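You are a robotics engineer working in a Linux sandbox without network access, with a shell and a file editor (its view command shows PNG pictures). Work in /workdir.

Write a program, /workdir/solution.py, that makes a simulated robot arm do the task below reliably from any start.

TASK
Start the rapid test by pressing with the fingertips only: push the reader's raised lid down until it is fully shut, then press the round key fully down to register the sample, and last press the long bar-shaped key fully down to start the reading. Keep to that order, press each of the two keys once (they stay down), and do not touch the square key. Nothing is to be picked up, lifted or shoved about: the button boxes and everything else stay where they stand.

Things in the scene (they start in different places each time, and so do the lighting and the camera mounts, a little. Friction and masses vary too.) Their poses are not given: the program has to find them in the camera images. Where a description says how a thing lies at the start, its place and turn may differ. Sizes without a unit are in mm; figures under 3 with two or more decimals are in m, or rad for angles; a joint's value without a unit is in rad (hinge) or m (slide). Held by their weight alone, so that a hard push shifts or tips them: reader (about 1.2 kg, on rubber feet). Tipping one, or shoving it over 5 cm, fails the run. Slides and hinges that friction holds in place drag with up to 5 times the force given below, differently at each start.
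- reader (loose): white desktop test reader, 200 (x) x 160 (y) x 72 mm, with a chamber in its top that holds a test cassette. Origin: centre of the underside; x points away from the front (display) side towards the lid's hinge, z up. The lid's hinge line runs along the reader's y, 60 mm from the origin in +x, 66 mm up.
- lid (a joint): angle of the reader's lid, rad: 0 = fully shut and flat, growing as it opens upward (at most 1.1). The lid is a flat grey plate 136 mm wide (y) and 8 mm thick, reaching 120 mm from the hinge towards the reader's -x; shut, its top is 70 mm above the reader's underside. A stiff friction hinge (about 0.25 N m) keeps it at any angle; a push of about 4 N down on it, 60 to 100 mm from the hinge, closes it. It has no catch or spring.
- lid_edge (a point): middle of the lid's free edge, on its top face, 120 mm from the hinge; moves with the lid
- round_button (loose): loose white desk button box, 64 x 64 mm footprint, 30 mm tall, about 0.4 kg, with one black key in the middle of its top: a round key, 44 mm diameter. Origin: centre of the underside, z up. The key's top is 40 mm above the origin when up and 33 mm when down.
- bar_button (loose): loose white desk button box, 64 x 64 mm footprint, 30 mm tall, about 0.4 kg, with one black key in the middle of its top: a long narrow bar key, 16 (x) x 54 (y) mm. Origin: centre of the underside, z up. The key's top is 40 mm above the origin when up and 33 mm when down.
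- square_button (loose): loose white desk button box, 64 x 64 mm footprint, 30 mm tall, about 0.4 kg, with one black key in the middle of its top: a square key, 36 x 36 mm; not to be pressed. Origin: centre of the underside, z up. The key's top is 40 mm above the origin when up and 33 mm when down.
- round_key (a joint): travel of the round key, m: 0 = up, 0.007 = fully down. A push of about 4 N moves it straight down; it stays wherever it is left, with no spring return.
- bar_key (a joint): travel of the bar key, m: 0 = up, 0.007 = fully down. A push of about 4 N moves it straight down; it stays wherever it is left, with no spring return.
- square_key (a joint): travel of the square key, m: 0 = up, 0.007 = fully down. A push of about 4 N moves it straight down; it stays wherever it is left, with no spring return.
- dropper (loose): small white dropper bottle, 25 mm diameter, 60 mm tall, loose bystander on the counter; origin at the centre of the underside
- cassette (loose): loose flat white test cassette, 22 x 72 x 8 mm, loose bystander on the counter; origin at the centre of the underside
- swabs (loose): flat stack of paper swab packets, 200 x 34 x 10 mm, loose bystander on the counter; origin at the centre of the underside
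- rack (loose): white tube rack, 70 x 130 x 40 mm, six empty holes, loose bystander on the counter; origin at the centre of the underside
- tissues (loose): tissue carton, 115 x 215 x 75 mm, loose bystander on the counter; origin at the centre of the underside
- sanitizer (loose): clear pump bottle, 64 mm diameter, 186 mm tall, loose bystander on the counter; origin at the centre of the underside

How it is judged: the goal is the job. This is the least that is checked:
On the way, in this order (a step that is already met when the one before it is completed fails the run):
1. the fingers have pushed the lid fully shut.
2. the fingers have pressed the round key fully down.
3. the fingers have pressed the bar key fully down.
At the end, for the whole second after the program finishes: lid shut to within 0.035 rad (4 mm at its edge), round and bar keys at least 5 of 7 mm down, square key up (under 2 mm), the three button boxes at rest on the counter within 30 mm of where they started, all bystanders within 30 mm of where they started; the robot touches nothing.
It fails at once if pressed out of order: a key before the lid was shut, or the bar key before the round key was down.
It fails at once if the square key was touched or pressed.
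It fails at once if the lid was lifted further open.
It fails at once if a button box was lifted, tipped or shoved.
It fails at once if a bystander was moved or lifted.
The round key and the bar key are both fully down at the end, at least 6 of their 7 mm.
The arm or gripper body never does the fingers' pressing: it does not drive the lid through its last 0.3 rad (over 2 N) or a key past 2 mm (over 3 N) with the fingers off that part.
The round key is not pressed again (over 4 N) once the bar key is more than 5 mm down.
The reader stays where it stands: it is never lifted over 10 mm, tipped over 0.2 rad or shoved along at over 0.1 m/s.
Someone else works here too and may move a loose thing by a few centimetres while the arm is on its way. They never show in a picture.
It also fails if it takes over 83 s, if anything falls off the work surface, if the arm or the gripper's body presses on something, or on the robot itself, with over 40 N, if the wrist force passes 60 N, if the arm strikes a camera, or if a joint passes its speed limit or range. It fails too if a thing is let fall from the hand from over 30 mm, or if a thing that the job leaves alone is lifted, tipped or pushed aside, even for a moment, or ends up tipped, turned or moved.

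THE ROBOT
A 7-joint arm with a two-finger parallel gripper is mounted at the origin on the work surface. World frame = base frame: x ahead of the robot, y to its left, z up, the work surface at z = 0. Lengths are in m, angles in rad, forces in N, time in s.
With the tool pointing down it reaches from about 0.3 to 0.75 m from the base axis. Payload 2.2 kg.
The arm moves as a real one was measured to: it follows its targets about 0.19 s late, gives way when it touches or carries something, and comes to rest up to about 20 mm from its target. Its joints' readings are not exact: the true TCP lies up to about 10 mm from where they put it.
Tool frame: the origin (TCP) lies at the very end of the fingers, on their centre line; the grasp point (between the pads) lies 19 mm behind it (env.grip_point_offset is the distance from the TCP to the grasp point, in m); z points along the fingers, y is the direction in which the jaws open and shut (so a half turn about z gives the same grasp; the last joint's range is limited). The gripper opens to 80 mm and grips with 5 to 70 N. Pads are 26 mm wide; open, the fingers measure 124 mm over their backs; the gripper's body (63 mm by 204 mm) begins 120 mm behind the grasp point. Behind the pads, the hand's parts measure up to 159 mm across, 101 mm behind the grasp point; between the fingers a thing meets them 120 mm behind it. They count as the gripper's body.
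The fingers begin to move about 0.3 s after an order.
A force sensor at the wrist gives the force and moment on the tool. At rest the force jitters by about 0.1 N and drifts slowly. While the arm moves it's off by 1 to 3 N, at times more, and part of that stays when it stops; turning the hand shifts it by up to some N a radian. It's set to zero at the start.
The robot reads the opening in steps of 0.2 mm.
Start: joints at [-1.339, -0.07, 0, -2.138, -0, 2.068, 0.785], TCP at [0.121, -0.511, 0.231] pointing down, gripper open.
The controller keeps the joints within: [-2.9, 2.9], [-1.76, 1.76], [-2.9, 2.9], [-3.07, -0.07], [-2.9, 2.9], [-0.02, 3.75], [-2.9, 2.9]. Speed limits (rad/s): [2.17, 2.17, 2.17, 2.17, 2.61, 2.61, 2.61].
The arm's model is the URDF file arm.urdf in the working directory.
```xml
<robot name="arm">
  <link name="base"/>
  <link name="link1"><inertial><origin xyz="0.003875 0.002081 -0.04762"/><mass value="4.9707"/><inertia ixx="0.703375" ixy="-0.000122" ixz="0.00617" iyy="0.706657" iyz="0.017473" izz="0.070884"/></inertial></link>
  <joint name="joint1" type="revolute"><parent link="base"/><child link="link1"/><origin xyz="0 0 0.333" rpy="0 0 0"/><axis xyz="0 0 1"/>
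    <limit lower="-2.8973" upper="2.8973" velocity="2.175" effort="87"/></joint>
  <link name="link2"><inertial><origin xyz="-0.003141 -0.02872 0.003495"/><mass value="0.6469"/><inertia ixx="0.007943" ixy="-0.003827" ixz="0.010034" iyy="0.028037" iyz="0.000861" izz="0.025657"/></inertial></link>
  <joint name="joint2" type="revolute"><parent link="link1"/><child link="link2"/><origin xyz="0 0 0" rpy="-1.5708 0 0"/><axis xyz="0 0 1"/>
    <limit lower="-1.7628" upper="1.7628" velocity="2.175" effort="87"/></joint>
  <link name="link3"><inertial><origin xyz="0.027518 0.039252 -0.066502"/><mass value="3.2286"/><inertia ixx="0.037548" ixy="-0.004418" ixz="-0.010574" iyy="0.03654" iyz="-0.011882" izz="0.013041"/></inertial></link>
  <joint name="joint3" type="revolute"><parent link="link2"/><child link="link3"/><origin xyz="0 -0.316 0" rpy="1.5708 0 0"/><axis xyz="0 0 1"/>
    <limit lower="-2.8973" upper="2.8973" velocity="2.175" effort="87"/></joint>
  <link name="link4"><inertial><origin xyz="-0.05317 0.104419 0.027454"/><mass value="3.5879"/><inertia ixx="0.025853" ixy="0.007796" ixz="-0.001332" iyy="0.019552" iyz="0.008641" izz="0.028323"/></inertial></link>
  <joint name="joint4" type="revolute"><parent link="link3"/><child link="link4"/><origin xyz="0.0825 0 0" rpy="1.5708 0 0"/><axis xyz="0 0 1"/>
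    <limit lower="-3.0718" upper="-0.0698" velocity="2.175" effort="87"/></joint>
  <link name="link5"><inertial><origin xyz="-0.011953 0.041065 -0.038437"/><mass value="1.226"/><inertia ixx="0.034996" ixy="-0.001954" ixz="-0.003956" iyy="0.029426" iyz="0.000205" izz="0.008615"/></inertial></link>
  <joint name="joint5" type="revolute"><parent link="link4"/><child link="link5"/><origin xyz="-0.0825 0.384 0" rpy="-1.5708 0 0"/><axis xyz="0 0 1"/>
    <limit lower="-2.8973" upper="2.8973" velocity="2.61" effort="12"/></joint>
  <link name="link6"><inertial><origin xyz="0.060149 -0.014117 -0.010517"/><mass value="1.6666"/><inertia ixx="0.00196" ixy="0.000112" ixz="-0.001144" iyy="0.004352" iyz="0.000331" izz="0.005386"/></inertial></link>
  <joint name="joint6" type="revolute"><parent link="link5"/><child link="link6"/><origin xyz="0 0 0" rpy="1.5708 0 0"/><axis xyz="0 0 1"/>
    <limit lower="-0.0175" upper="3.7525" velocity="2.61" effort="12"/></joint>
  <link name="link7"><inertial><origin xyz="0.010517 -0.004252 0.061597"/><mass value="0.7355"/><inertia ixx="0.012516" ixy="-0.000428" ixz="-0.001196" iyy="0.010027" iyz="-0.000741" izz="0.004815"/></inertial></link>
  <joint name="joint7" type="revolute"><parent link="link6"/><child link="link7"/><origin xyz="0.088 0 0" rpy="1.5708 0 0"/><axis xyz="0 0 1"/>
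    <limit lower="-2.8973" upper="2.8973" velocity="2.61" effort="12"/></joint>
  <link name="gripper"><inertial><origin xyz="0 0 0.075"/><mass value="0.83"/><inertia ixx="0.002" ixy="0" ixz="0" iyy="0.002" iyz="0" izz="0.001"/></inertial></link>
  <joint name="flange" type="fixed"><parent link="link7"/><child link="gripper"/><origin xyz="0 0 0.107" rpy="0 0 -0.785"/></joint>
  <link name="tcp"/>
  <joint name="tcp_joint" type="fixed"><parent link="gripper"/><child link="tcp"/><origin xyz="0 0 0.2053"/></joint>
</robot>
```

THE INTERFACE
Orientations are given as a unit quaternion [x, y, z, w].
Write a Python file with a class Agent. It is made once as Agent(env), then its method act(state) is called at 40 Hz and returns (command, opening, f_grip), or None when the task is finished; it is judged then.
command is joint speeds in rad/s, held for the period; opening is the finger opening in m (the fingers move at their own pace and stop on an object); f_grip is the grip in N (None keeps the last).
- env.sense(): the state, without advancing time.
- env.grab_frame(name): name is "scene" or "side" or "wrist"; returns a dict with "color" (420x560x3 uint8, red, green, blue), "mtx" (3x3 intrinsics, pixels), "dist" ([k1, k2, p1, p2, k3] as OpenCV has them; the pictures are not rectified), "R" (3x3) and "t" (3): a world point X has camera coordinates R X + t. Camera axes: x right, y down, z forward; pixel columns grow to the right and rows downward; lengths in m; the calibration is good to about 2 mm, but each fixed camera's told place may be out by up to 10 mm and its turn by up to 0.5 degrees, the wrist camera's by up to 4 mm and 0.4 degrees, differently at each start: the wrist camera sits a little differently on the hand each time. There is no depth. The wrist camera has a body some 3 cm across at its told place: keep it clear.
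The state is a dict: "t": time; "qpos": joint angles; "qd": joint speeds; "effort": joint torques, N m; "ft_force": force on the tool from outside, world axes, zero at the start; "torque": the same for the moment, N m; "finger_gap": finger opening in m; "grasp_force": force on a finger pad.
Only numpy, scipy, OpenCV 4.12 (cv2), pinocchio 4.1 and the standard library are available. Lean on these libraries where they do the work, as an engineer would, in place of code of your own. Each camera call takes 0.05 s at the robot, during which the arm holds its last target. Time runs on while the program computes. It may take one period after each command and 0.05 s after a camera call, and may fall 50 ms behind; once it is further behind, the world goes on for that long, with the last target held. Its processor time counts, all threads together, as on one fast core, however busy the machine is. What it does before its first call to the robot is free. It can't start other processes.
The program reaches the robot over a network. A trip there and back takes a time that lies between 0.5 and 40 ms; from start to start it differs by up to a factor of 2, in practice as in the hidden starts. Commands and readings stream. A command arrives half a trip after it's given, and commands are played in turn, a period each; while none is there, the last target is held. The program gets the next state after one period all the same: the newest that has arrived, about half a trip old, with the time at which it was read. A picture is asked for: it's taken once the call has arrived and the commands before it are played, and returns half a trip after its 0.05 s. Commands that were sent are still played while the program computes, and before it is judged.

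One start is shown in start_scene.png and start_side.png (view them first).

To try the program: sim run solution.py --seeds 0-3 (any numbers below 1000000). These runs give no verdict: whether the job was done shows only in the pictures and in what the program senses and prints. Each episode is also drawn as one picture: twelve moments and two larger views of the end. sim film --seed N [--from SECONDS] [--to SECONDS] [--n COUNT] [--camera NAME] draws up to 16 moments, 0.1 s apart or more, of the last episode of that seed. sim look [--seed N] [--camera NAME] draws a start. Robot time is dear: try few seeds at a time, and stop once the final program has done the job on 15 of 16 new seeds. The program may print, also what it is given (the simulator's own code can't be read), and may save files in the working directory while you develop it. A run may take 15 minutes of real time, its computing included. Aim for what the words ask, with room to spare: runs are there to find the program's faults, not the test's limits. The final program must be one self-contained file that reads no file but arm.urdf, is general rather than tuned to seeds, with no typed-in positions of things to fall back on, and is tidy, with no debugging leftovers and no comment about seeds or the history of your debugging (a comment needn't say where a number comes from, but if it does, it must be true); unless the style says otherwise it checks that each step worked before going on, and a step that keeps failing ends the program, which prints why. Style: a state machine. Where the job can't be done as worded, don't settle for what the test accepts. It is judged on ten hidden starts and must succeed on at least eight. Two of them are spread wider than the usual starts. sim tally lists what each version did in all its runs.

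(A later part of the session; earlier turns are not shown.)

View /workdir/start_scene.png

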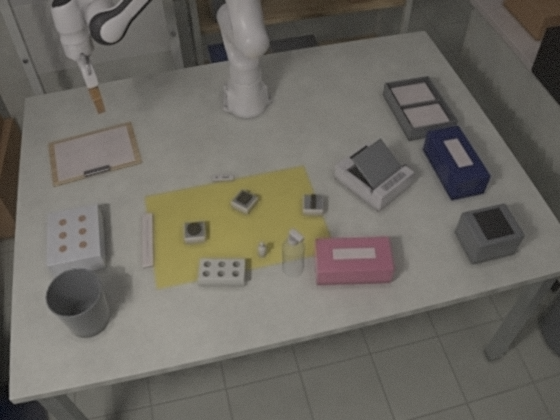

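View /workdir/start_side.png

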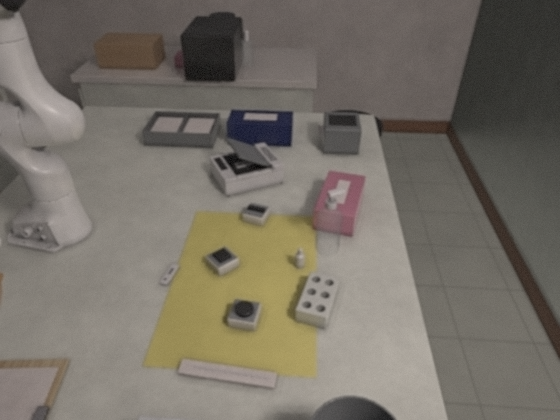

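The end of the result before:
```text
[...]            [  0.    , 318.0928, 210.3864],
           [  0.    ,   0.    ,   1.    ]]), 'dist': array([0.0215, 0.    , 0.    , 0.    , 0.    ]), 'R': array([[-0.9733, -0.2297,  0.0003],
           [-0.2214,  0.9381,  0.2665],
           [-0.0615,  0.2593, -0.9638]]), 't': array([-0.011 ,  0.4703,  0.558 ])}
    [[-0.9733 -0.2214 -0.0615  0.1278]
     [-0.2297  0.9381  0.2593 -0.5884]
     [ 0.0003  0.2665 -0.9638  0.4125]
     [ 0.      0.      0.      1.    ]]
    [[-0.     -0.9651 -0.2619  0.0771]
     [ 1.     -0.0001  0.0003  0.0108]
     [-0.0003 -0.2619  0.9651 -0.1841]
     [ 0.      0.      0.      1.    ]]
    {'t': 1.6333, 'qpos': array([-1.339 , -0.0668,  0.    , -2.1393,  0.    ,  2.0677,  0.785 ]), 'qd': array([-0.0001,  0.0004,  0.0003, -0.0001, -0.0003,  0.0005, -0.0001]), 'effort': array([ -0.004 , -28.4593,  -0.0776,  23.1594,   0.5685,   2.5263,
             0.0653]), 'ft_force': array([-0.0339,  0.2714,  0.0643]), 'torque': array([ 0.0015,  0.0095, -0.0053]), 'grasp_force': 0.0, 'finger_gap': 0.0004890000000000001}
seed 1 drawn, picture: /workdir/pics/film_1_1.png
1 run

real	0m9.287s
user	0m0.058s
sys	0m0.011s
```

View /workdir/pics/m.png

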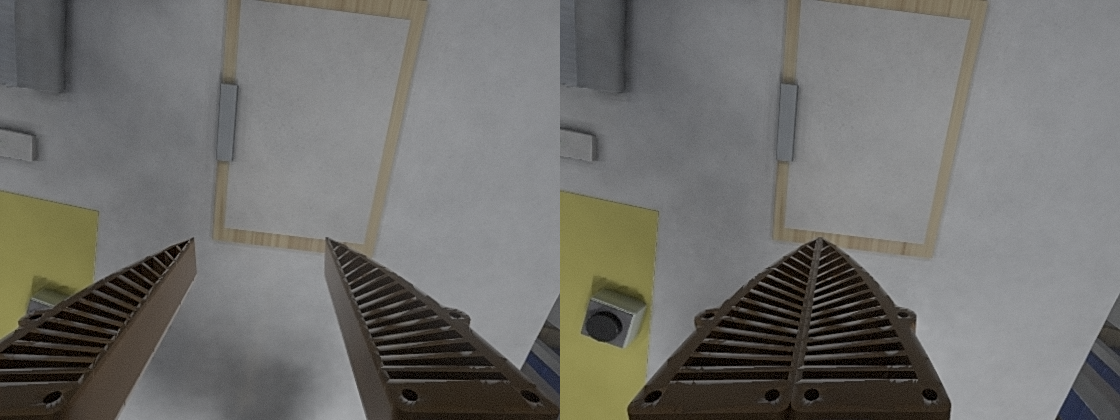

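```bash
cd /workdir; cat > probe1.py <<'E'
import numpy as np, pinocchio as pin, cv2, pickle, os, time
np.set_printoptions(precision=4,suppress=True)
DT=.025
class Agent:
    def __init__(s,env):
        s.env=env; s.m=pin.buildModelFromUrdf('arm.urdf'); s.d=s.m.createData(); s.f=s.m.getFrameId('tcp'); s.g=None; s.log=[]; s.fr=[]; s.op=0.08
    def fk(s,q):
        pin.framesForwardKinematics(s.m,s.d,q); return s.d.oMf[s.f].copy()
    def ik(s,p,yaw,q):
        c,n=np.cos(yaw),np.sin(yaw); R=np.array([[c,n,0],[n,-c,0],[0,0,-1.]]); q=q.copy()
        for i in range(50):
            T=s.fk(q); e=np.r_[p-T.translation,pin.log3(R@T.rotation.T)]
            J=pin.computeFrameJacobian(s.m,s.d,q,s.f,pin.LOCAL_WORLD_ALIGNED); J[:,2]=0
            q+=0.5*J.T@np.linalg.solve(J@J.T+1e-4*np.eye(6),e)
        return q
    def snap(s,c):
        f=s.env.grab_frame(c); f['name']=c; f['q']=s.st['qpos']; s.fr.append(f)
    def run(s):
        s.q=np.array(s.st['qpos'])
        s.snap('scene'); s.snap('side')
        for p,yaw,T,op in [((.52,-.12,.40),0,2.5,.08),((.52,.12,.40),0,1.3,.08),((.42,.33,.36),.6,1.5,.08),((.36,.28,.25),.7,1.2,0),((.5,.1,.24),0,1.5,0),((.5,-.1,.24),0,1.2,0)]:
            q0=s.q.copy(); q1=s.ik(np.array(p),yaw,q0); n=int(T/DT); s.op=op
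            for i in range(1,n+1):
                u=i/n; yield q0+(q1-q0)*(10*u**3-15*u**4+6*u**5)
            for i in range(30): yield q1
            s.snap('wrist')
        s.snap('scene'); s.snap('side')
        k=len(os.listdir('data')); pickle.dump((s.fr,s.log),open(f'data/s_{int(abs(s.fr[0]["t"][0])*1e6)}.pkl','wb')); print(int(abs(s.fr[0]["t"][0])*1e6))
    def act(s,st):
        s.st=st
        if s.g is None: s.g=s.run()
        q=next(s.g,None)
        if q is None: return None
        v=(q-s.q)/DT; s.q=q.copy(); s.log.append((st,q))
        return v,s.op,20
E
time sim run probe1.py --seeds 1-6; ls data
```

```text
seed 1: ran (15.48 s)
  peaks (forces smoothed over 0.04 s; joint_speed as a share of its limit): {'wrist_N': 1.51, 'joint_speed': 0.39}
  printed:
    94534
seed 2: ran (15.52 s)
  peaks (forces smoothed over 0.04 s; joint_speed as a share of its limit): {'wrist_N': 1.5, 'joint_speed': 0.39}
  printed:
    112191
seed 3: ran (15.48 s)
  peaks (forces smoothed over 0.04 s; joint_speed as a share of its limit): {'wrist_N': 1.5, 'joint_speed': 0.39}; upsets: ['reader was moved 25 mm at 8.7 s']
  printed:
    72099
seed 4: ran (15.49 s)
  peaks (forces smoothed over 0.04 s; joint_speed as a share of its limit): {'wrist_N': 1.51, 'joint_speed': 0.39}
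  printed:
    58868
seed 5: ran (15.49 s)
  peaks (forces smoothed over 0.04 s; joint_speed as a share of its limit): {'wrist_N': 1.5, 'joint_speed': 0.39}
  printed:
    70196
seed 6: ran (15.47 s)
  peaks (forces smoothed over 0.04 s; joint_speed as a share of its limit): {'wrist_N': 1.51, 'joint_speed': 0.39}
  printed:
    70697
seed 1 drawn, picture: /workdir/pics/film_7_1.png
seed 2 drawn, picture: /workdir/pics/film_7_2.png
seed 3 drawn, picture: /workdir/pics/film_7_3.png
seed 4 drawn, picture: /workdir/pics/film_7_4.png
seed 5 drawn, picture: /workdir/pics/film_7_5.png
seed 6 drawn, picture: /workdir/pics/film_7_6.png
6 run
p0_scene.png
p0_side.png
p0_wrist.png
p0_wrist2.png
s_112191.pkl
s_58868.pkl
s_70196.pkl
s_70697.pkl
s_72099.pkl
s_94534.pkl

real	0m51.836s
user	0m0.054s
sys	0m0.014s
```

```bash
cd /workdir; i=1; for k in 94534 112191 72099 58868 70196 70697; do mv data/s_$k.pkl data/s$i.pkl; i=$((i+1)); done; python3 -c "
import cv2,numpy as np,pickle,pinocchio as pin
np.set_printoptions(precision=4,suppress=True,linewidth=150)
m=pin.buildModelFromUrdf('arm.urdf');d=m.createData()
def fk(q):
    pin.framesForwardKinematics(m,d,q); return d.oMf[m.getFrameId('tcp')].homogeneous.copy()
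for s in range(1,7):
    fr,log=pickle.load(open(f'data/s{s}.pkl','rb'))
    w=[f['color'][...,::-1] for f in fr if f['name']=='wrist']
    cv2.imwrite(f'pics/w{s}.png',np.vstack([np.hstack(w[:3]),np.hstack(w[3:])]))
    for f in fr:
      if f['name']=='wrist':
        C=np.eye(4);C[:3,:3]=f['R'].T;C[:3,3]=-f['R'].T@f['t']; X=np.linalg.inv(fk(f['q']))@C; print(s,X[:3,3],X[:3,2],f['mtx'][0,0],f['dist'][0])
    if s<3:
      for st,q in log[::12]: print(round(st['t'],2),(st['qpos']-q),(fk(st['qpos'])-fk(q))[:3,3]*1000,st['ft_force'].round(1))
"
```

View /workdir/pics/w1.png

View /workdir/pics/w4.png

View /workdir/pics/w5.png

```text
1 [ 0.077   0.0109 -0.1841] [-0.2619  0.0003  0.9651] 318.09284359275176 0.02146474465763436
1 [ 0.0771  0.0109 -0.1841] [-0.2619  0.0002  0.9651] 318.09284359275176 0.02146474465763436
1 [ 0.0771  0.0109 -0.1841] [-0.2618  0.0003  0.9651] 318.09284359275176 0.02146474465763436
1 [ 0.0771  0.0108 -0.1841] [-0.2618  0.0003  0.9651] 318.09284359275176 0.02146474465763436
1 [ 0.077   0.0108 -0.1841] [-0.2619  0.0003  0.9651] 318.09284359275176 0.02146474465763436
1 [ 0.0771  0.0108 -0.1841] [-0.2619  0.0003  0.9651] 318.09284359275176 0.02146474465763436
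0.0 [-0.  0.  0. -0.  0.  0.  0.] [-0.0057 -0.0009 -0.0016] [0. 0. 0.]
0.41 [-0.0195  0.0002 -0.     -0.0075 -0.      0.0078  0.0041] [-10.1049  -1.6959  -2.9241] [-0.3 -0.1  0.3]
0.71 [-0.078   0.0013  0.     -0.0413  0.      0.0448  0.0235] [-40.1323  -9.3071 -16.0316] [-0.6  0.1 -1.8]
1.01 [-0.1345  0.0033  0.0007 -0.0694  0.      0.0824  0.0452] [-64.6147 -30.1021 -27.2831] [-0.8 -0.5  0.8]
1.31 [-0.1676  0.006   0.0038 -0.0802  0.      0.096   0.0603] [-67.7069 -56.4553 -33.0406] [0.2 1.5 2.2]
1.61 [-0.1638  0.0088  0.0066 -0.0769  0.      0.095   0.0665] [-46.8269 -71.0438 -33.3244] [ 0.6  6.6 -2. ]
1.91 [-0.1244  0.0092  0.0079 -0.0609  0.      0.0791  0.0614] [-19.2679 -60.3311 -27.2486] [3.6 6.1 1.6]
2.21 [-0.065   0.0059  0.0079 -0.0387  0.      0.0544  0.0469] [ -1.9593 -31.4442 -16.8446] [ 3.4  8.3 -0.6]
2.51 [-0.0151  0.0046  0.0078 -0.018  -0.      0.0329  0.0295] [ 4.8555 -5.1358 -8.1525] [1.5 7.5 0.7]
2.81 [-0.005   0.0047  0.0079 -0.0128  0.      0.0273  0.0189] [ 5.7408  0.3176 -6.1621] [1.5 6.2 0.2]
3.11 [-0.005   0.0046  0.0079 -0.0127 -0.      0.027   0.0175] [ 5.6716  0.3059 -6.1465] [ 1.5  6.2 -0. ]
3.46 [-0.0058  0.0047  0.0078 -0.0127  0.      0.0271  0.0166] [ 5.5716 -0.1158 -6.1965] [1.5 6.  0.2]
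3.76 [-0.0669  0.0047  0.0079 -0.0127  0.      0.027  -0.0499] [ -0.6036 -32.0818  -6.1633] [ 1.8  5.2 -0.4]
4.06 [-0.1426  0.0047  0.0078 -0.0127  0.      0.0269 -0.1416] [  1.7328 -72.359   -6.1992] [2.6 6.  0.4]
4.36 [-0.109   0.0047  0.0078 -0.0128  0.      0.0269 -0.1144] [ 12.351  -53.0703  -6.2146] [3.8 6.2 2.7]
4.66 [-0.0209  0.0047  0.0078 -0.0128  0.      0.0267 -0.0281] [ 6.7425 -5.6485 -6.209 ] [ 2.4  6.9 -0.2]
4.96 [-0.004   0.0047  0.0066 -0.0128  0.      0.0262 -0.0091] [ 4.7205  2.5599 -6.2646] [1.2 5.9 0.1]
5.26 [-0.004   0.0047  0.0056 -0.0127 -0.      0.0262 -0.0091] [ 4.852   2.0599 -6.2553] [1.5 6.3 0.2]
5.62 [-0.0062  0.0047  0.0056 -0.0122  0.      0.0256 -0.0083] [ 5.0908  0.885  -6.064 ] [1.6 6.3 0.2]
5.92 [-0.06    0.0062  0.0056  0.0035  0.      0.0114  0.0137] [ 12.2175 -26.9013  -0.6269] [ 1.2  5.6 -0.5]
6.22 [-0.1143  0.0097  0.0057  0.0345 -0.     -0.0225  0.0524] [ 24.0457 -53.0018   9.3527] [1.5 7.6 2.2]
6.52 [-0.1045  0.0133  0.0056  0.0429  0.     -0.0434  0.0629] [ 26.0813 -45.8851   9.6143] [ 0.6  7.  -0. ]
6.82 [-0.043   0.0152  0.0057  0.0293  0.     -0.0308  0.0459] [ 11.4188 -16.3232   3.2607] [-0.5  9.2 -2.4]
7.12 [-0.0036  0.0153  0.0056  0.0186 -0.     -0.0214  0.024 ] [-1.2816  0.3441 -1.0859] [-1.   9.3  0.2]
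7.42 [-0.0035  0.0153  0.0056  0.0184  0.     -0.021   0.0177] [-1.2495  0.4295 -1.1483] [-0.5  8.2 -0.1]
7.72 [-0.0035  0.0153  0.0056  0.0184  0.     -0.0209  0.0174] [-1.2475  0.4326 -1.1745] [-0.3  8.4  0.2]
8.07 [-0.0031  0.0331  0.0056  0.0609  0.     -0.0454  0.0258] [2.9477 3.9987 7.669 ] [-0.6  8.9  0.3]
8.37 [-0.0012  0.0979  0.0055  0.1905 -0.     -0.1119  0.0487] [20.2913 18.7652 30.9747] [-0.5  9.   1.3]
8.67 [ 0.0009  0.1099  0.0046  0.1918  0.     -0.1083  0.0484] [24.571  22.507  28.0325] [-1.3  9.3 -0.9]
8.97 [ 0.0014  0.0541  0.0041  0.0636  0.     -0.0393  0.0265] [5.7885 7.5729 1.3398] [-1.3  7.8 -0.9]
9.27 [ 0.0014  0.0257  0.0041  0.0221  0.     -0.0202  0.0197] [-1.0082  2.2182 -3.1486] [-0.6  8.9 -0. ]
9.57 [ 0.0014  0.0242  0.0041  0.022  -0.     -0.0196  0.0194] [-0.7935  2.383  -2.5028] [-0.6  8.7 -0. ]
9.92 [ 0.0054  0.0228  0.0041  0.0207  0.     -0.0197  0.0173] [-2.2575  3.5493 -2.4561] [-0.7  8.6 -0.1]
10.22 [ 0.0661 -0.0037  0.0013 -0.0028 -0.     -0.0203 -0.0192] [-23.8678  21.0854  -1.3476] [-0.8  8.6  1. ]
10.52 [ 0.1215 -0.054  -0.0027 -0.0501  0.     -0.0135 -0.0663] [-44.2322  40.1703   1.0084] [ 0.2  6.6 -0.9]
10.82 [ 0.1095 -0.057  -0.0056 -0.0554  0.     -0.0091 -0.073 ] [-35.9552  41.836    1.3765] [-1.   9.1 -0.1]
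11.12 [ 0.0422 -0.0259 -0.0066 -0.0297  0.     -0.0072 -0.0454] [-15.8953  14.9611  -1.426 ] [2.4 5.6 0.6]
11.42 [ 0.0047 -0.0064 -0.0066 -0.0121  0.     -0.0071 -0.0179] [-6.3794 -2.1367 -2.9744] [ 2.   6.1 -0.3]
11.72 [ 0.0047 -0.0061 -0.0066 -0.011   0.     -0.0072 -0.0118] [-5.9874 -2.0468 -2.6443] [ 1.7  5.8 -0. ]
12.02 [ 0.0047 -0.006  -0.0066 -0.0109  0.     -0.0072 -0.0115] [-5.9752 -2.0174 -2.6325] [1.8 6.1 0. ]
12.38 [ 0.0472 -0.006  -0.0065 -0.0109  0.     -0.0072  0.0317] [-9.7495 19.3175 -2.6326] [ 1.5  6.5 -0.1]
12.68 [ 0.1383 -0.006  -0.0065 -0.0108  0.     -0.0072  0.1409] [-10.0554  66.3795  -2.5987] [1.5 7.9 2. ]
12.97 [ 0.1067 -0.0051 -0.0072 -0.0092  0.     -0.0072  0.116 ] [ 0.1066 50.8466 -2.3217] [2.7 5.8 1.6]
13.28 [ 0.0156 -0.0048 -0.0076 -0.009   0.0001 -0.0072  0.0272] [-4.6548  5.1946 -2.3706] [2.1 5.4 0.1]
13.57 [ 0.0058 -0.0048 -0.0073 -0.009   0.0001 -0.0072  0.0152] [-5.5822  0.4772 -2.3594] [1.6 6.3 0.2]
13.88 [ 0.0058 -0.0048 -0.0073 -0.0091  0.     -0.0072  0.0151] [-5.6059  0.4624 -2.3844] [1.9 6.1 0.2]
2 [ 0.0771  0.0108 -0.1841] [-0.2619  0.0003  0.9651] 318.09284359275176 0.02146474465763436
2 [ 0.0771  0.0108 -0.1841] [-0.2618  0.0003  0.9651] 318.09284359275176 0.02146474465763436
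2 [ 0.0771  0.0108 -0.1841] [-0.2619  0.0003  0.9651] 318.09284359275176 0.02146474465763436
2 [ 0.0771  0.0109 -0.1841] [-0.2619  0.0003  0.9651] 318.09284359275176 0.02146474465763436
2 [ 0.077   0.0108 -0.1841] [-0.262   0.0002  0.9651] 318.09284359275176 0.02146474465763436
2 [ 0.0771  0.0108 -0.1841] [-0.2619  0.0003  0.9651] 318.09284359275176 0.02146474465763436
0.0 [-0.  0.  0. -0. -0.  0.  0.] [-0.0057 -0.0009 -0.0016] [0. 0. 0.]
0.41 [-0.0196  0.0002  0.     -0.0076  0.      0.0078  0.004 ] [-10.1764  -1.6776  -2.9708] [-0.5  0.1 -0.3]
0.71 [-0.0802  0.0013 -0.     -0.0417  0.0001  0.0447  0.0235] [-41.3287  -9.4537 -16.2044] [-0.3  0.4  0.9]
1.01 [-0.1392  0.0034  0.0007 -0.0713 -0.      0.0842  0.0459] [-67.0192 -30.8727 -28.0336] [-0.8  0.3  1. ]
1.31 [-0.1742  0.006   0.0036 -0.0828 -0.      0.0985  0.0614] [-70.7953 -58.3112 -34.0995] [ 0.2 -2.3 -1.3]
1.61 [-0.1707  0.0088  0.0065 -0.0796 -0.      0.0976  0.0678] [-49.4426 -73.8731 -34.4034] [1.4 0.9 0.2]
1.91 [-0.1302  0.0093  0.0078 -0.0632  0.      0.0813  0.0625] [-20.7464 -63.1661 -28.197 ] [-0.8  1.   2.3]
2.21 [-0.0686  0.006   0.0078 -0.0401  0.      0.0559  0.0478] [ -2.5175 -33.3206 -17.4853] [ 0.1  4.4 -0.4]
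2.51 [-0.0161  0.0047  0.0078 -0.0185 -0.      0.0333  0.0299] [ 4.7363 -5.6809 -8.3762] [-0.   2.7  0.6]
2.81 [-0.005   0.0047  0.0078 -0.0127 -0.      0.0273  0.019 ] [ 5.74    0.2789 -6.1674] [-0.5  2.1  0.1]
3.11 [-0.005   0.0047  0.0078 -0.0127  0.      0.0271  0.0175] [ 5.6632  0.2828 -6.2037] [-0.4  2.   0.1]
3.47 [-0.0058  0.0047  0.0079 -0.0128  0.      0.0271  0.0166] [ 5.5727 -0.1008 -6.18  ] [-0.4  2.   0. ]
3.77 [-0.0677  0.0047  0.0078 -0.0127  0.      0.0269 -0.0498] [ -0.7345 -32.5619  -6.1845] [-1.3  1.7  0. ]
4.07 [-0.1473  0.0047  0.0079 -0.0127  0.      0.0269 -0.1462] [  1.3952 -74.897   -6.1995] [ 1.7  0.2 -1.6]
4.37 [-0.1143  0.0047  0.0078 -0.0128 -0.      0.0269 -0.1196] [ 12.5586 -55.9845  -6.2256] [-2.4  3.4 -0.1]
4.67 [-0.0228  0.0047  0.0078 -0.0128  0.      0.0267 -0.03  ] [ 6.9695 -6.6608 -6.2279] [-0.2  3.7  1.2]
4.97 [-0.004   0.0046  0.0067 -0.0128  0.      0.0262 -0.0091] [ 4.711   2.6086 -6.2548] [-0.6  1.9  0.1]
5.27 [-0.0041  0.0047  0.0057 -0.0128 -0.      0.0262 -0.0091] [ 4.8491  2.0251 -6.2579] [-0.3  2.1 -0.1]
5.62 [-0.0063  0.0047  0.0056 -0.0122 -0.0001  0.0256 -0.0083] [ 5.1153  0.7982 -6.0629] [-0.4  2.1  0. ]
5.92 [-0.0609  0.0061  0.0056  0.0035  0.      0.0114  0.0138] [ 12.3408 -27.3889  -0.6083] [-0.8  0.4  0.4]
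6.22 [-0.1182  0.0096  0.0056  0.0351  0.     -0.0225  0.0533] [ 24.8497 -54.9871   9.64  ] [-0.7  1.5  0.1]
6.53 [-0.1092  0.0133  0.0057  0.0439 -0.     -0.0444  0.0643] [ 27.2012 -48.0606  10.0336] [ 1.1  1.3 -1. ]
6.83 [-0.0458  0.0151  0.0056  0.0299  0.     -0.0314  0.0469] [ 12.2513 -17.5763   3.5004] [0.2 3.7 0.4]
7.12 [-0.0037  0.0153  0.0056  0.0186  0.     -0.0215  0.0244] [-1.2973  0.3    -1.1014] [-1.2  3.   0.1]
7.42 [-0.0035  0.0152  0.0055  0.0184  0.0001 -0.021   0.0178] [-1.2417  0.4024 -1.1375] [-1.6  2.6  0. ]
7.72 [-0.0036  0.0153  0.0055  0.0184 -0.     -0.021   0.0173] [-1.2135  0.3451 -1.1557] [-1.5  2.6  0. ]
8.08 [-0.0031  0.0331  0.0055  0.0611 -0.     -0.0457  0.026 ] [2.9552 3.9424 7.6999] [-1.7  2.9  0.6]
8.38 [-0.0012  0.0991  0.0056  0.1944  0.     -0.1146  0.0496] [20.5919 19.0182 31.9773] [-0.8  2.9  0.8]
8.68 [ 0.0008  0.1123  0.0046  0.1981  0.     -0.112   0.0496] [25.3973 23.1649 29.5317] [-0.9  3.2 -0.1]
8.98 [ 0.0014  0.0557  0.004   0.0666  0.     -0.0409  0.027 ] [6.2695 7.9143 1.8406] [-2.4  1.9 -0.5]
9.28 [ 0.0013  0.0259  0.004   0.0222 -0.     -0.0202  0.0198] [-0.9551  2.1723 -3.2025] [-1.5  2.3 -0.1]
9.58 [ 0.0014  0.0243  0.0041  0.022   0.0001 -0.0196  0.0193] [-0.7984  2.3625 -2.5212] [-1.5  2.6  0. ]
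9.95 [ 0.0053  0.0228  0.0041  0.0207 -0.     -0.0198  0.0173] [-2.2364  3.4939 -2.4726] [-1.6  2.8 -0. ]
10.25 [ 0.0673 -0.0037  0.0013 -0.0028 -0.     -0.0206 -0.0192] [-24.2698  21.5072  -1.3544] [-2.1  2.2  0.2]
10.55 [ 0.1256 -0.0548 -0.0026 -0.0507  0.     -0.0139 -0.0679] [-45.5314  41.6556   1.0512] [-1.2  3.8 -0.8]
10.85 [ 0.1142 -0.0589 -0.0056 -0.0571  0.     -0.0092 -0.0752] [-37.3271  43.7346   1.5138] [-1.1  1.7  0.8]
11.15 [ 0.0448 -0.027  -0.0066 -0.0308  0.0001 -0.0073 -0.0468] [-16.5473  16.1249  -1.3644] [-0.7  2.1 -0. ]
11.45 [ 0.0047 -0.0065 -0.0066 -0.0122 -0.     -0.0073 -0.0184] [-6.4791 -2.1549 -2.9911] [-0.3  1.8  0.1]
11.75 [ 0.0047 -0.006  -0.0066 -0.0109  0.     -0.0072 -0.0119] [-5.9744 -2.0346 -2.6404] [-0.3  2.1  0.1]
12.05 [ 0.0047 -0.006  -0.0066 -0.0109  0.     -0.0073 -0.0114] [-6.0031 -2.0617 -2.6708] [-0.4  2.1  0.1]
12.41 [ 0.0473 -0.006  -0.0066 -0.011   0.     -0.0072  0.0317] [-9.78   19.3514 -2.6457] [-0.7  2.9  0.1]
12.71 [ 0.1424 -0.0061 -0.0066 -0.0108 -0.     -0.0072  0.1447] [-10.3381  68.373   -2.587 ] [-0.1  2.8  1.3]
13.01 [ 0.1118 -0.0051 -0.0072 -0.0093  0.     -0.0072  0.121 ] [ 0.2608 53.4518 -2.3161] [ 0.   2.4 -0.4]
13.31 [ 0.0171 -0.0048 -0.0076 -0.009   0.     -0.0072  0.0287] [-4.5362  5.9183 -2.3931] [-0.5  2.  -0.1]
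13.61 [ 0.0057 -0.0048 -0.0073 -0.009   0.     -0.0072  0.0153] [-5.5919  0.4603 -2.3653] [-0.5  2.2 -0.1]
13.91 [ 0.0057 -0.0048 -0.0073 -0.009   0.     -0.0072  0.0151] [-5.5864  0.404  -2.3628] [-0.5  2.2  0. ]
3 [ 0.077   0.0109 -0.1841] [-0.2619  0.0003  0.9651] 318.09284359275176 0.02146474465763436
3 [ 0.0771  0.0109 -0.1841] [-0.2619  0.0003  0.9651] 318.09284359275176 0.02146474465763436
3 [ 0.0771  0.0109 -0.1841] [-0.2619  0.0003  0.9651] 318.09284359275176 0.02146474465763436
3 [ 0.077   0.0108 -0.1841] [-0.2619  0.0003  0.9651] 318.09284359275176 0.02146474465763436
3 [ 0.0771  0.0108 -0.1841] [-0.2619  0.0003  0.9651] 318.09284359275176 0.02146474465763436
3 [ 0.077   0.0109 -0.1841] [-0.2618  0.0003  0.9651] 318.09284359275176 0.02146474465763436
4 [ 0.077   0.0108 -0.1841] [-0.2619  0.0003  0.9651] 318.09284359275176 0.02146474465763436
4 [ 0.077   0.0108 -0.1841] [-0.2618  0.0003  0.9651] 318.09284359275176 0.02146474465763436
4 [ 0.0771  0.0108 -0.1841] [-0.2619  0.0003  0.9651] 318.09284359275176 0.02146474465763436
4 [ 0.0771  0.0109 -0.1841] [-0.2619  0.0003  0.9651] 318.09284359275176 0.02146474465763436
4 [ 0.0771  0.0109 -0.1841] [-0.2619  0.0003  0.9651] 318.09284359275176 0.02146474465763436
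4 [ 0.077   0.0108 -0.1841] [-0.2619  0.0003  0.9651] 318.09284359275176 0.02146474465763436
5 [ 0.0771  0.0108 -0.1841] [-0.2619  0.0003  0.9651] 318.09284359275176 0.02146474465763436
5 [ 0.077   0.0108 -0.1841] [-0.2618  0.0003  0.9651] 318.09284359275176 0.02146474465763436
5 [ 0.0771  0.0108 -0.1841] [-0.262   0.0003  0.9651] 318.09284359275176 0.02146474465763436
5 [ 0.0771  0.0108 -0.1841] [-0.2619  0.0003  0.9651] 318.09284359275176 0.02146474465763436
5 [ 0.077   0.0108 -0.1841] [-0.2619  0.0003  0.9651] 318.09284359275176 0.02146474465763436
5 [ 0.0771  0.0108 -0.1841] [-0.2619  0.0003  0.9651] 318.09284359275176 0.02146474465763436
6 [ 0.0771  0.0109 -0.1841] [-0.2619  0.0003  0.9651] 318.09284359275176 0.02146474465763436
6 [ 0.0771  0.0109 -0.1841] [-0.2619  0.0003  0.9651] 318.09284359275176 0.02146474465763436
6 [ 0.077   0.0108 -0.1841] [-0.2619  0.0003  0.9651] 318.09284359275176 0.02146474465763436
6 [ 0.0771  0.0108 -0.1841] [-0.2619  0.0003  0.9651] 318.09284359275176 0.02146474465763436
6 [ 0.077   0.0108 -0.1841] [-0.2619  0.0003  0.9651] 318.09284359275176 0.02146474465763436
6 [ 0.0771  0.0108 -0.1841] [-0.2619  0.0003  0.9651] 318.09284359275176 0.02146474465763436
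```

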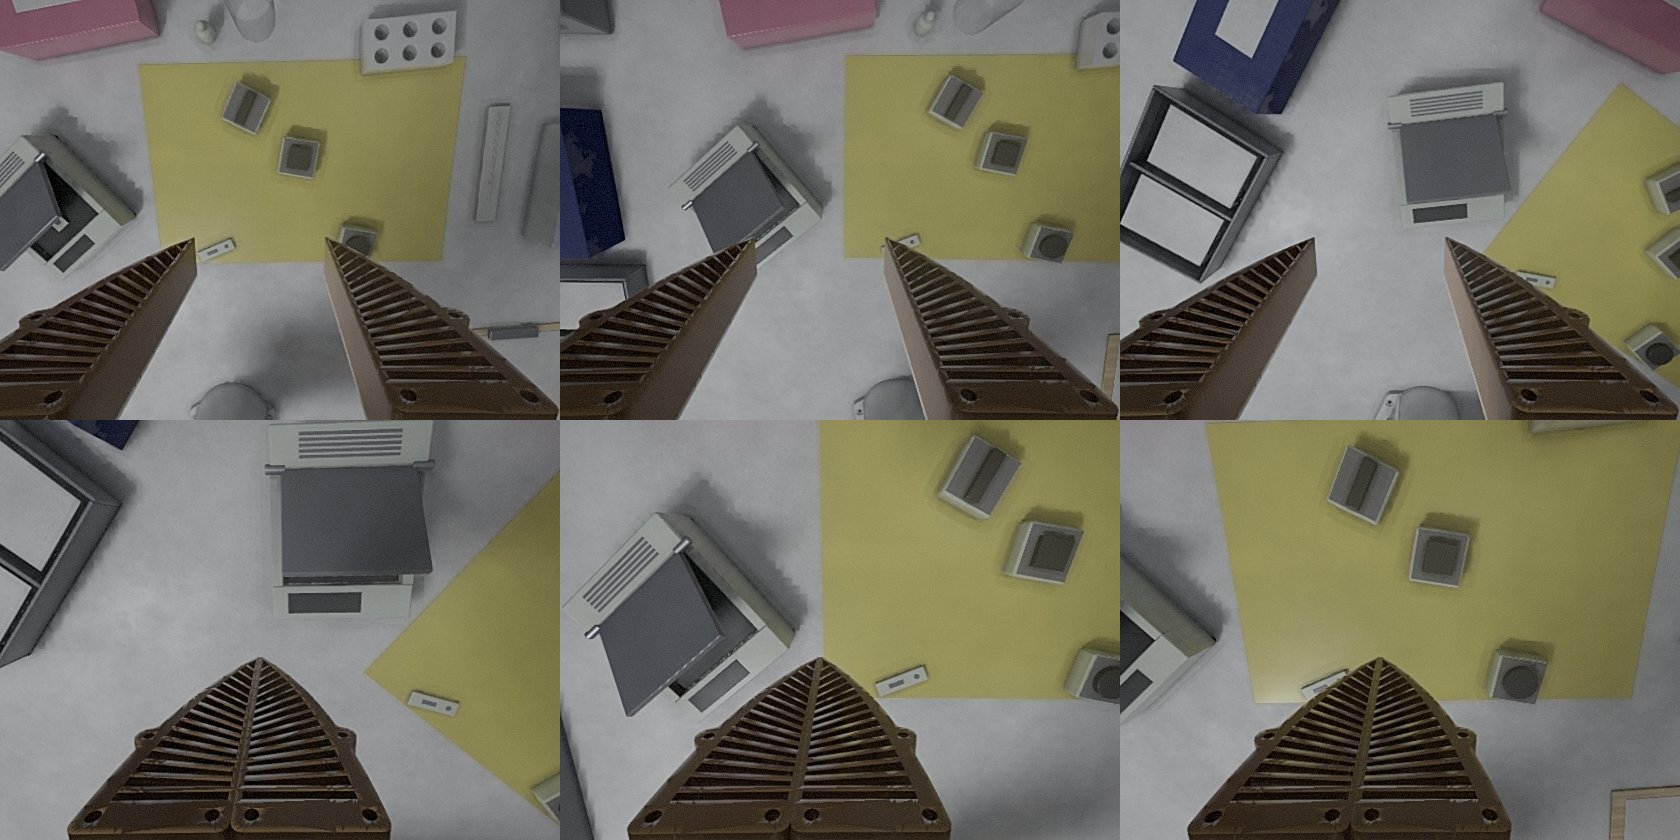

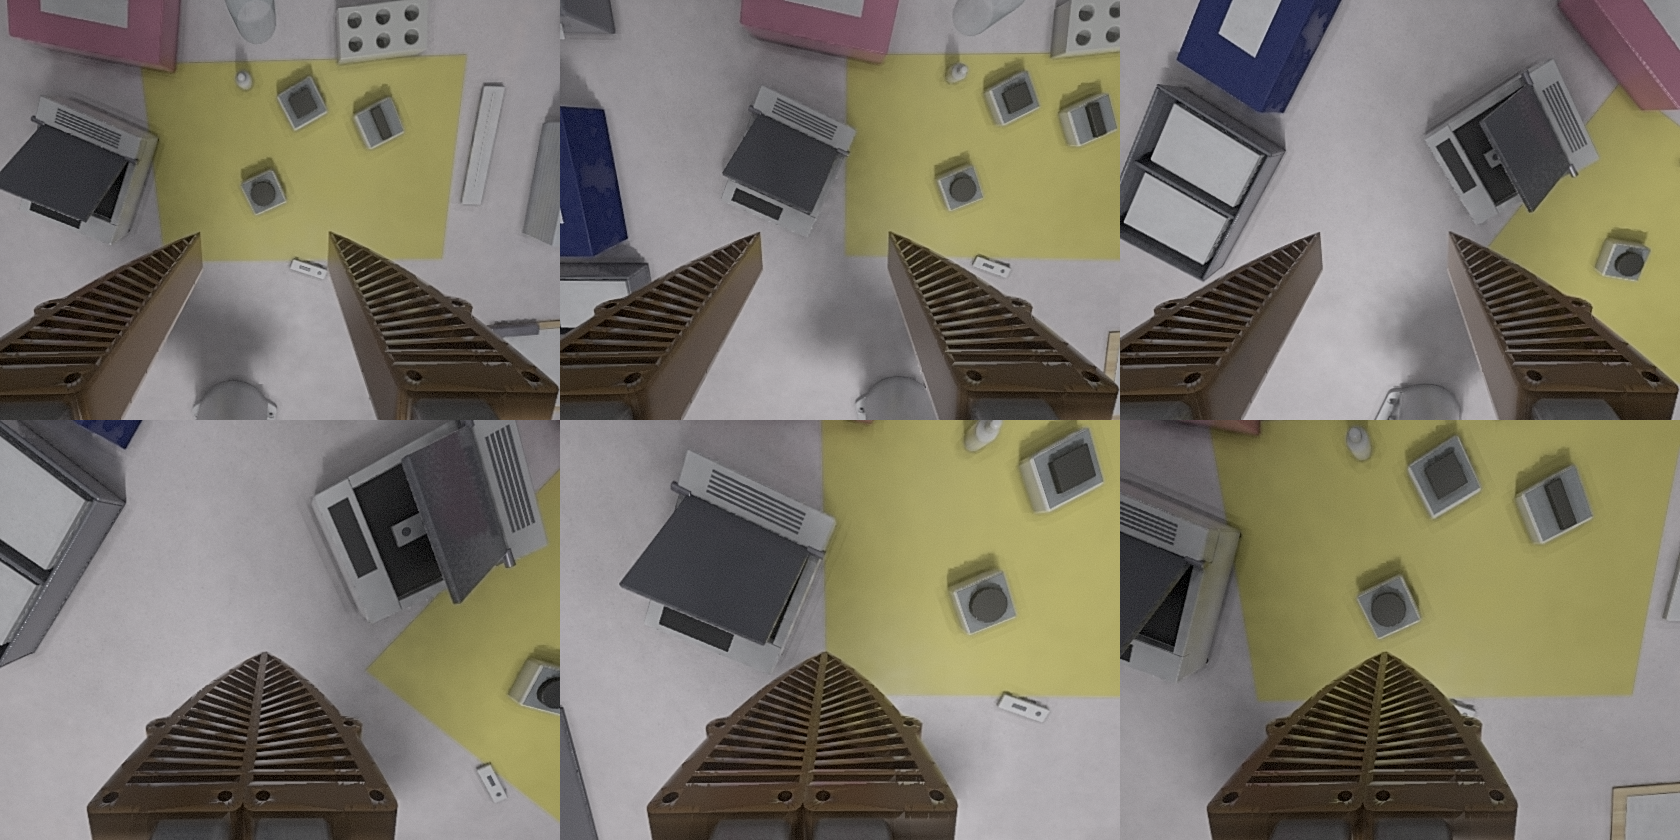

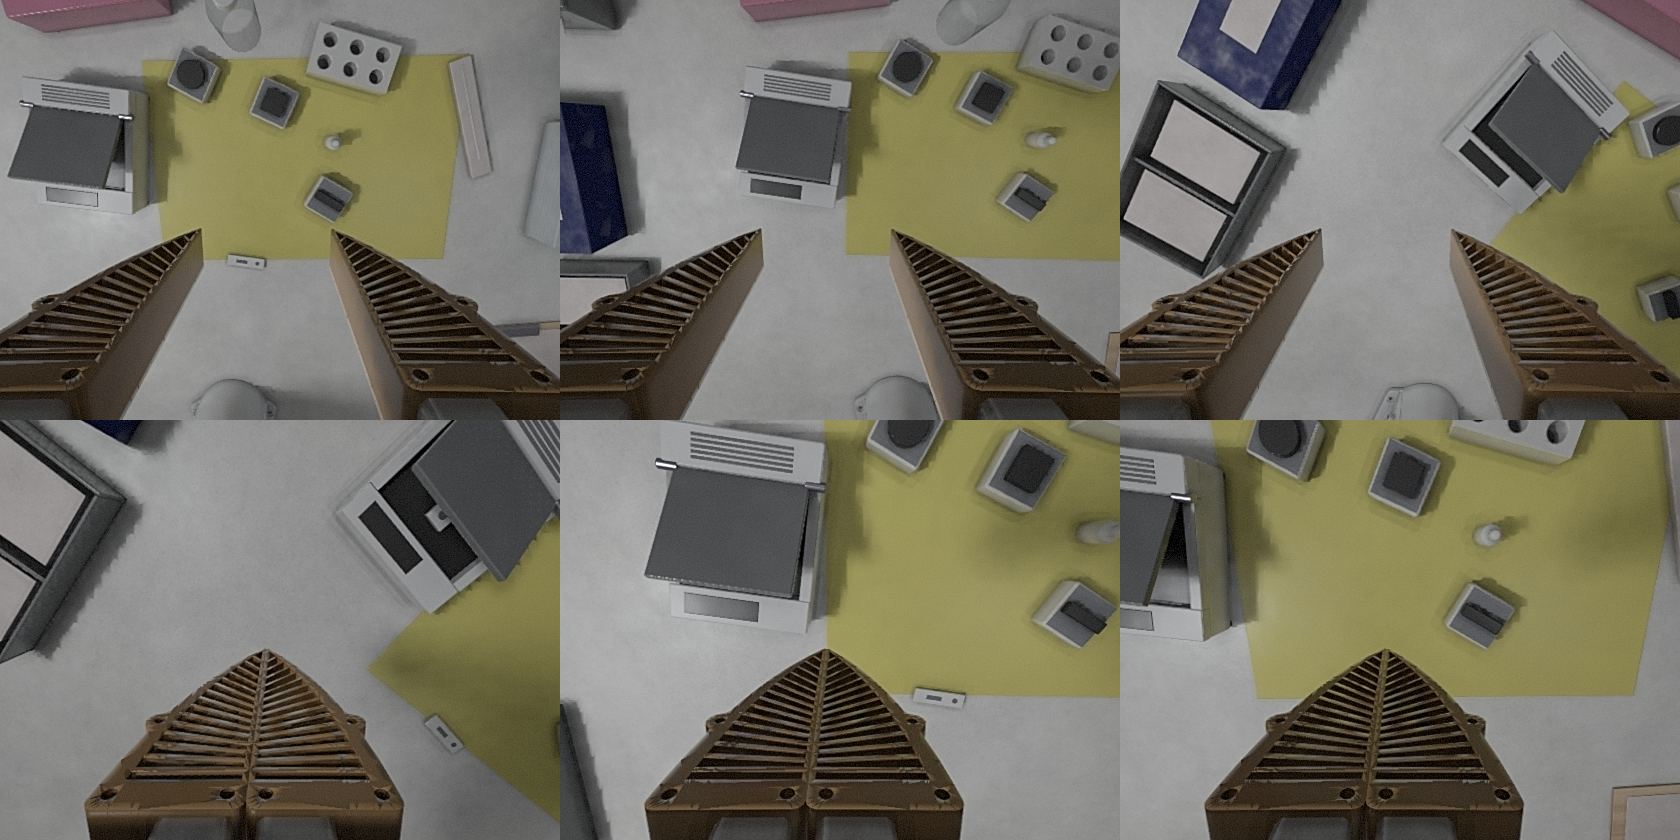

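```bash
cd /workdir; cat > dev.py <<'E'
import cv2,numpy as np,pickle
np.set_printoptions(precision=4,suppress=True,linewidth=150)
def load(s): return pickle.load(open(f'data/s{s}.pkl','rb'))[0]
def proj(f,P):
    X=P@f['R'].T+f['t']; u=X[...,:2]/X[...,2:]; u=u*(1+f['dist'][0]*(u**2).sum(-1,keepdims=True))
    return u*f['mtx'][0,0]+f['mtx'][:2,2]
def ortho(f,c,half,res,z,yaw=0):
    g=np.arange(-half,half,res); a,b=np.meshgrid(-g,-g,indexing='ij')
    P=np.stack([c[0]+a*np.cos(yaw)-b*np.sin(yaw),c[1]+a*np.sin(yaw)+b*np.cos(yaw),0*a+z],-1)
    u=proj(f,P).astype(np.float32); return cv2.remap(f['color'],u,None,cv2.INTER_CUBIC)[...,::-1].copy()
E
python3 -c "
from dev import *
ims=[]
for s in (2,3,6):
    w=[f['color'][...,::-1] for f in load(s) if f['name']=='wrist']; ims.append(np.hstack([w[0],w[2],w[4]]))
cv2.imwrite('pics/m.png',np.vstack(ims))
f=load(1); a=f[5]['color'][0:230,240:470,::-1]; b=load(5)[7]['color'][0:230,130:360,::-1];c=load(4)[7]['color'][0:230,230:460,::-1]; d=load(4)[5]['color'][0:230,300:530,::-1]
cv2.imwrite('pics/m2.png',cv2.resize(np.vstack([np.hstack([a,b]),np.hstack([c,d])]),None,fx=3,fy=3,interpolation=cv2.INTER_CUBIC))
"
```

View /workdir/pics/m.png

View /workdir/pics/m2.png

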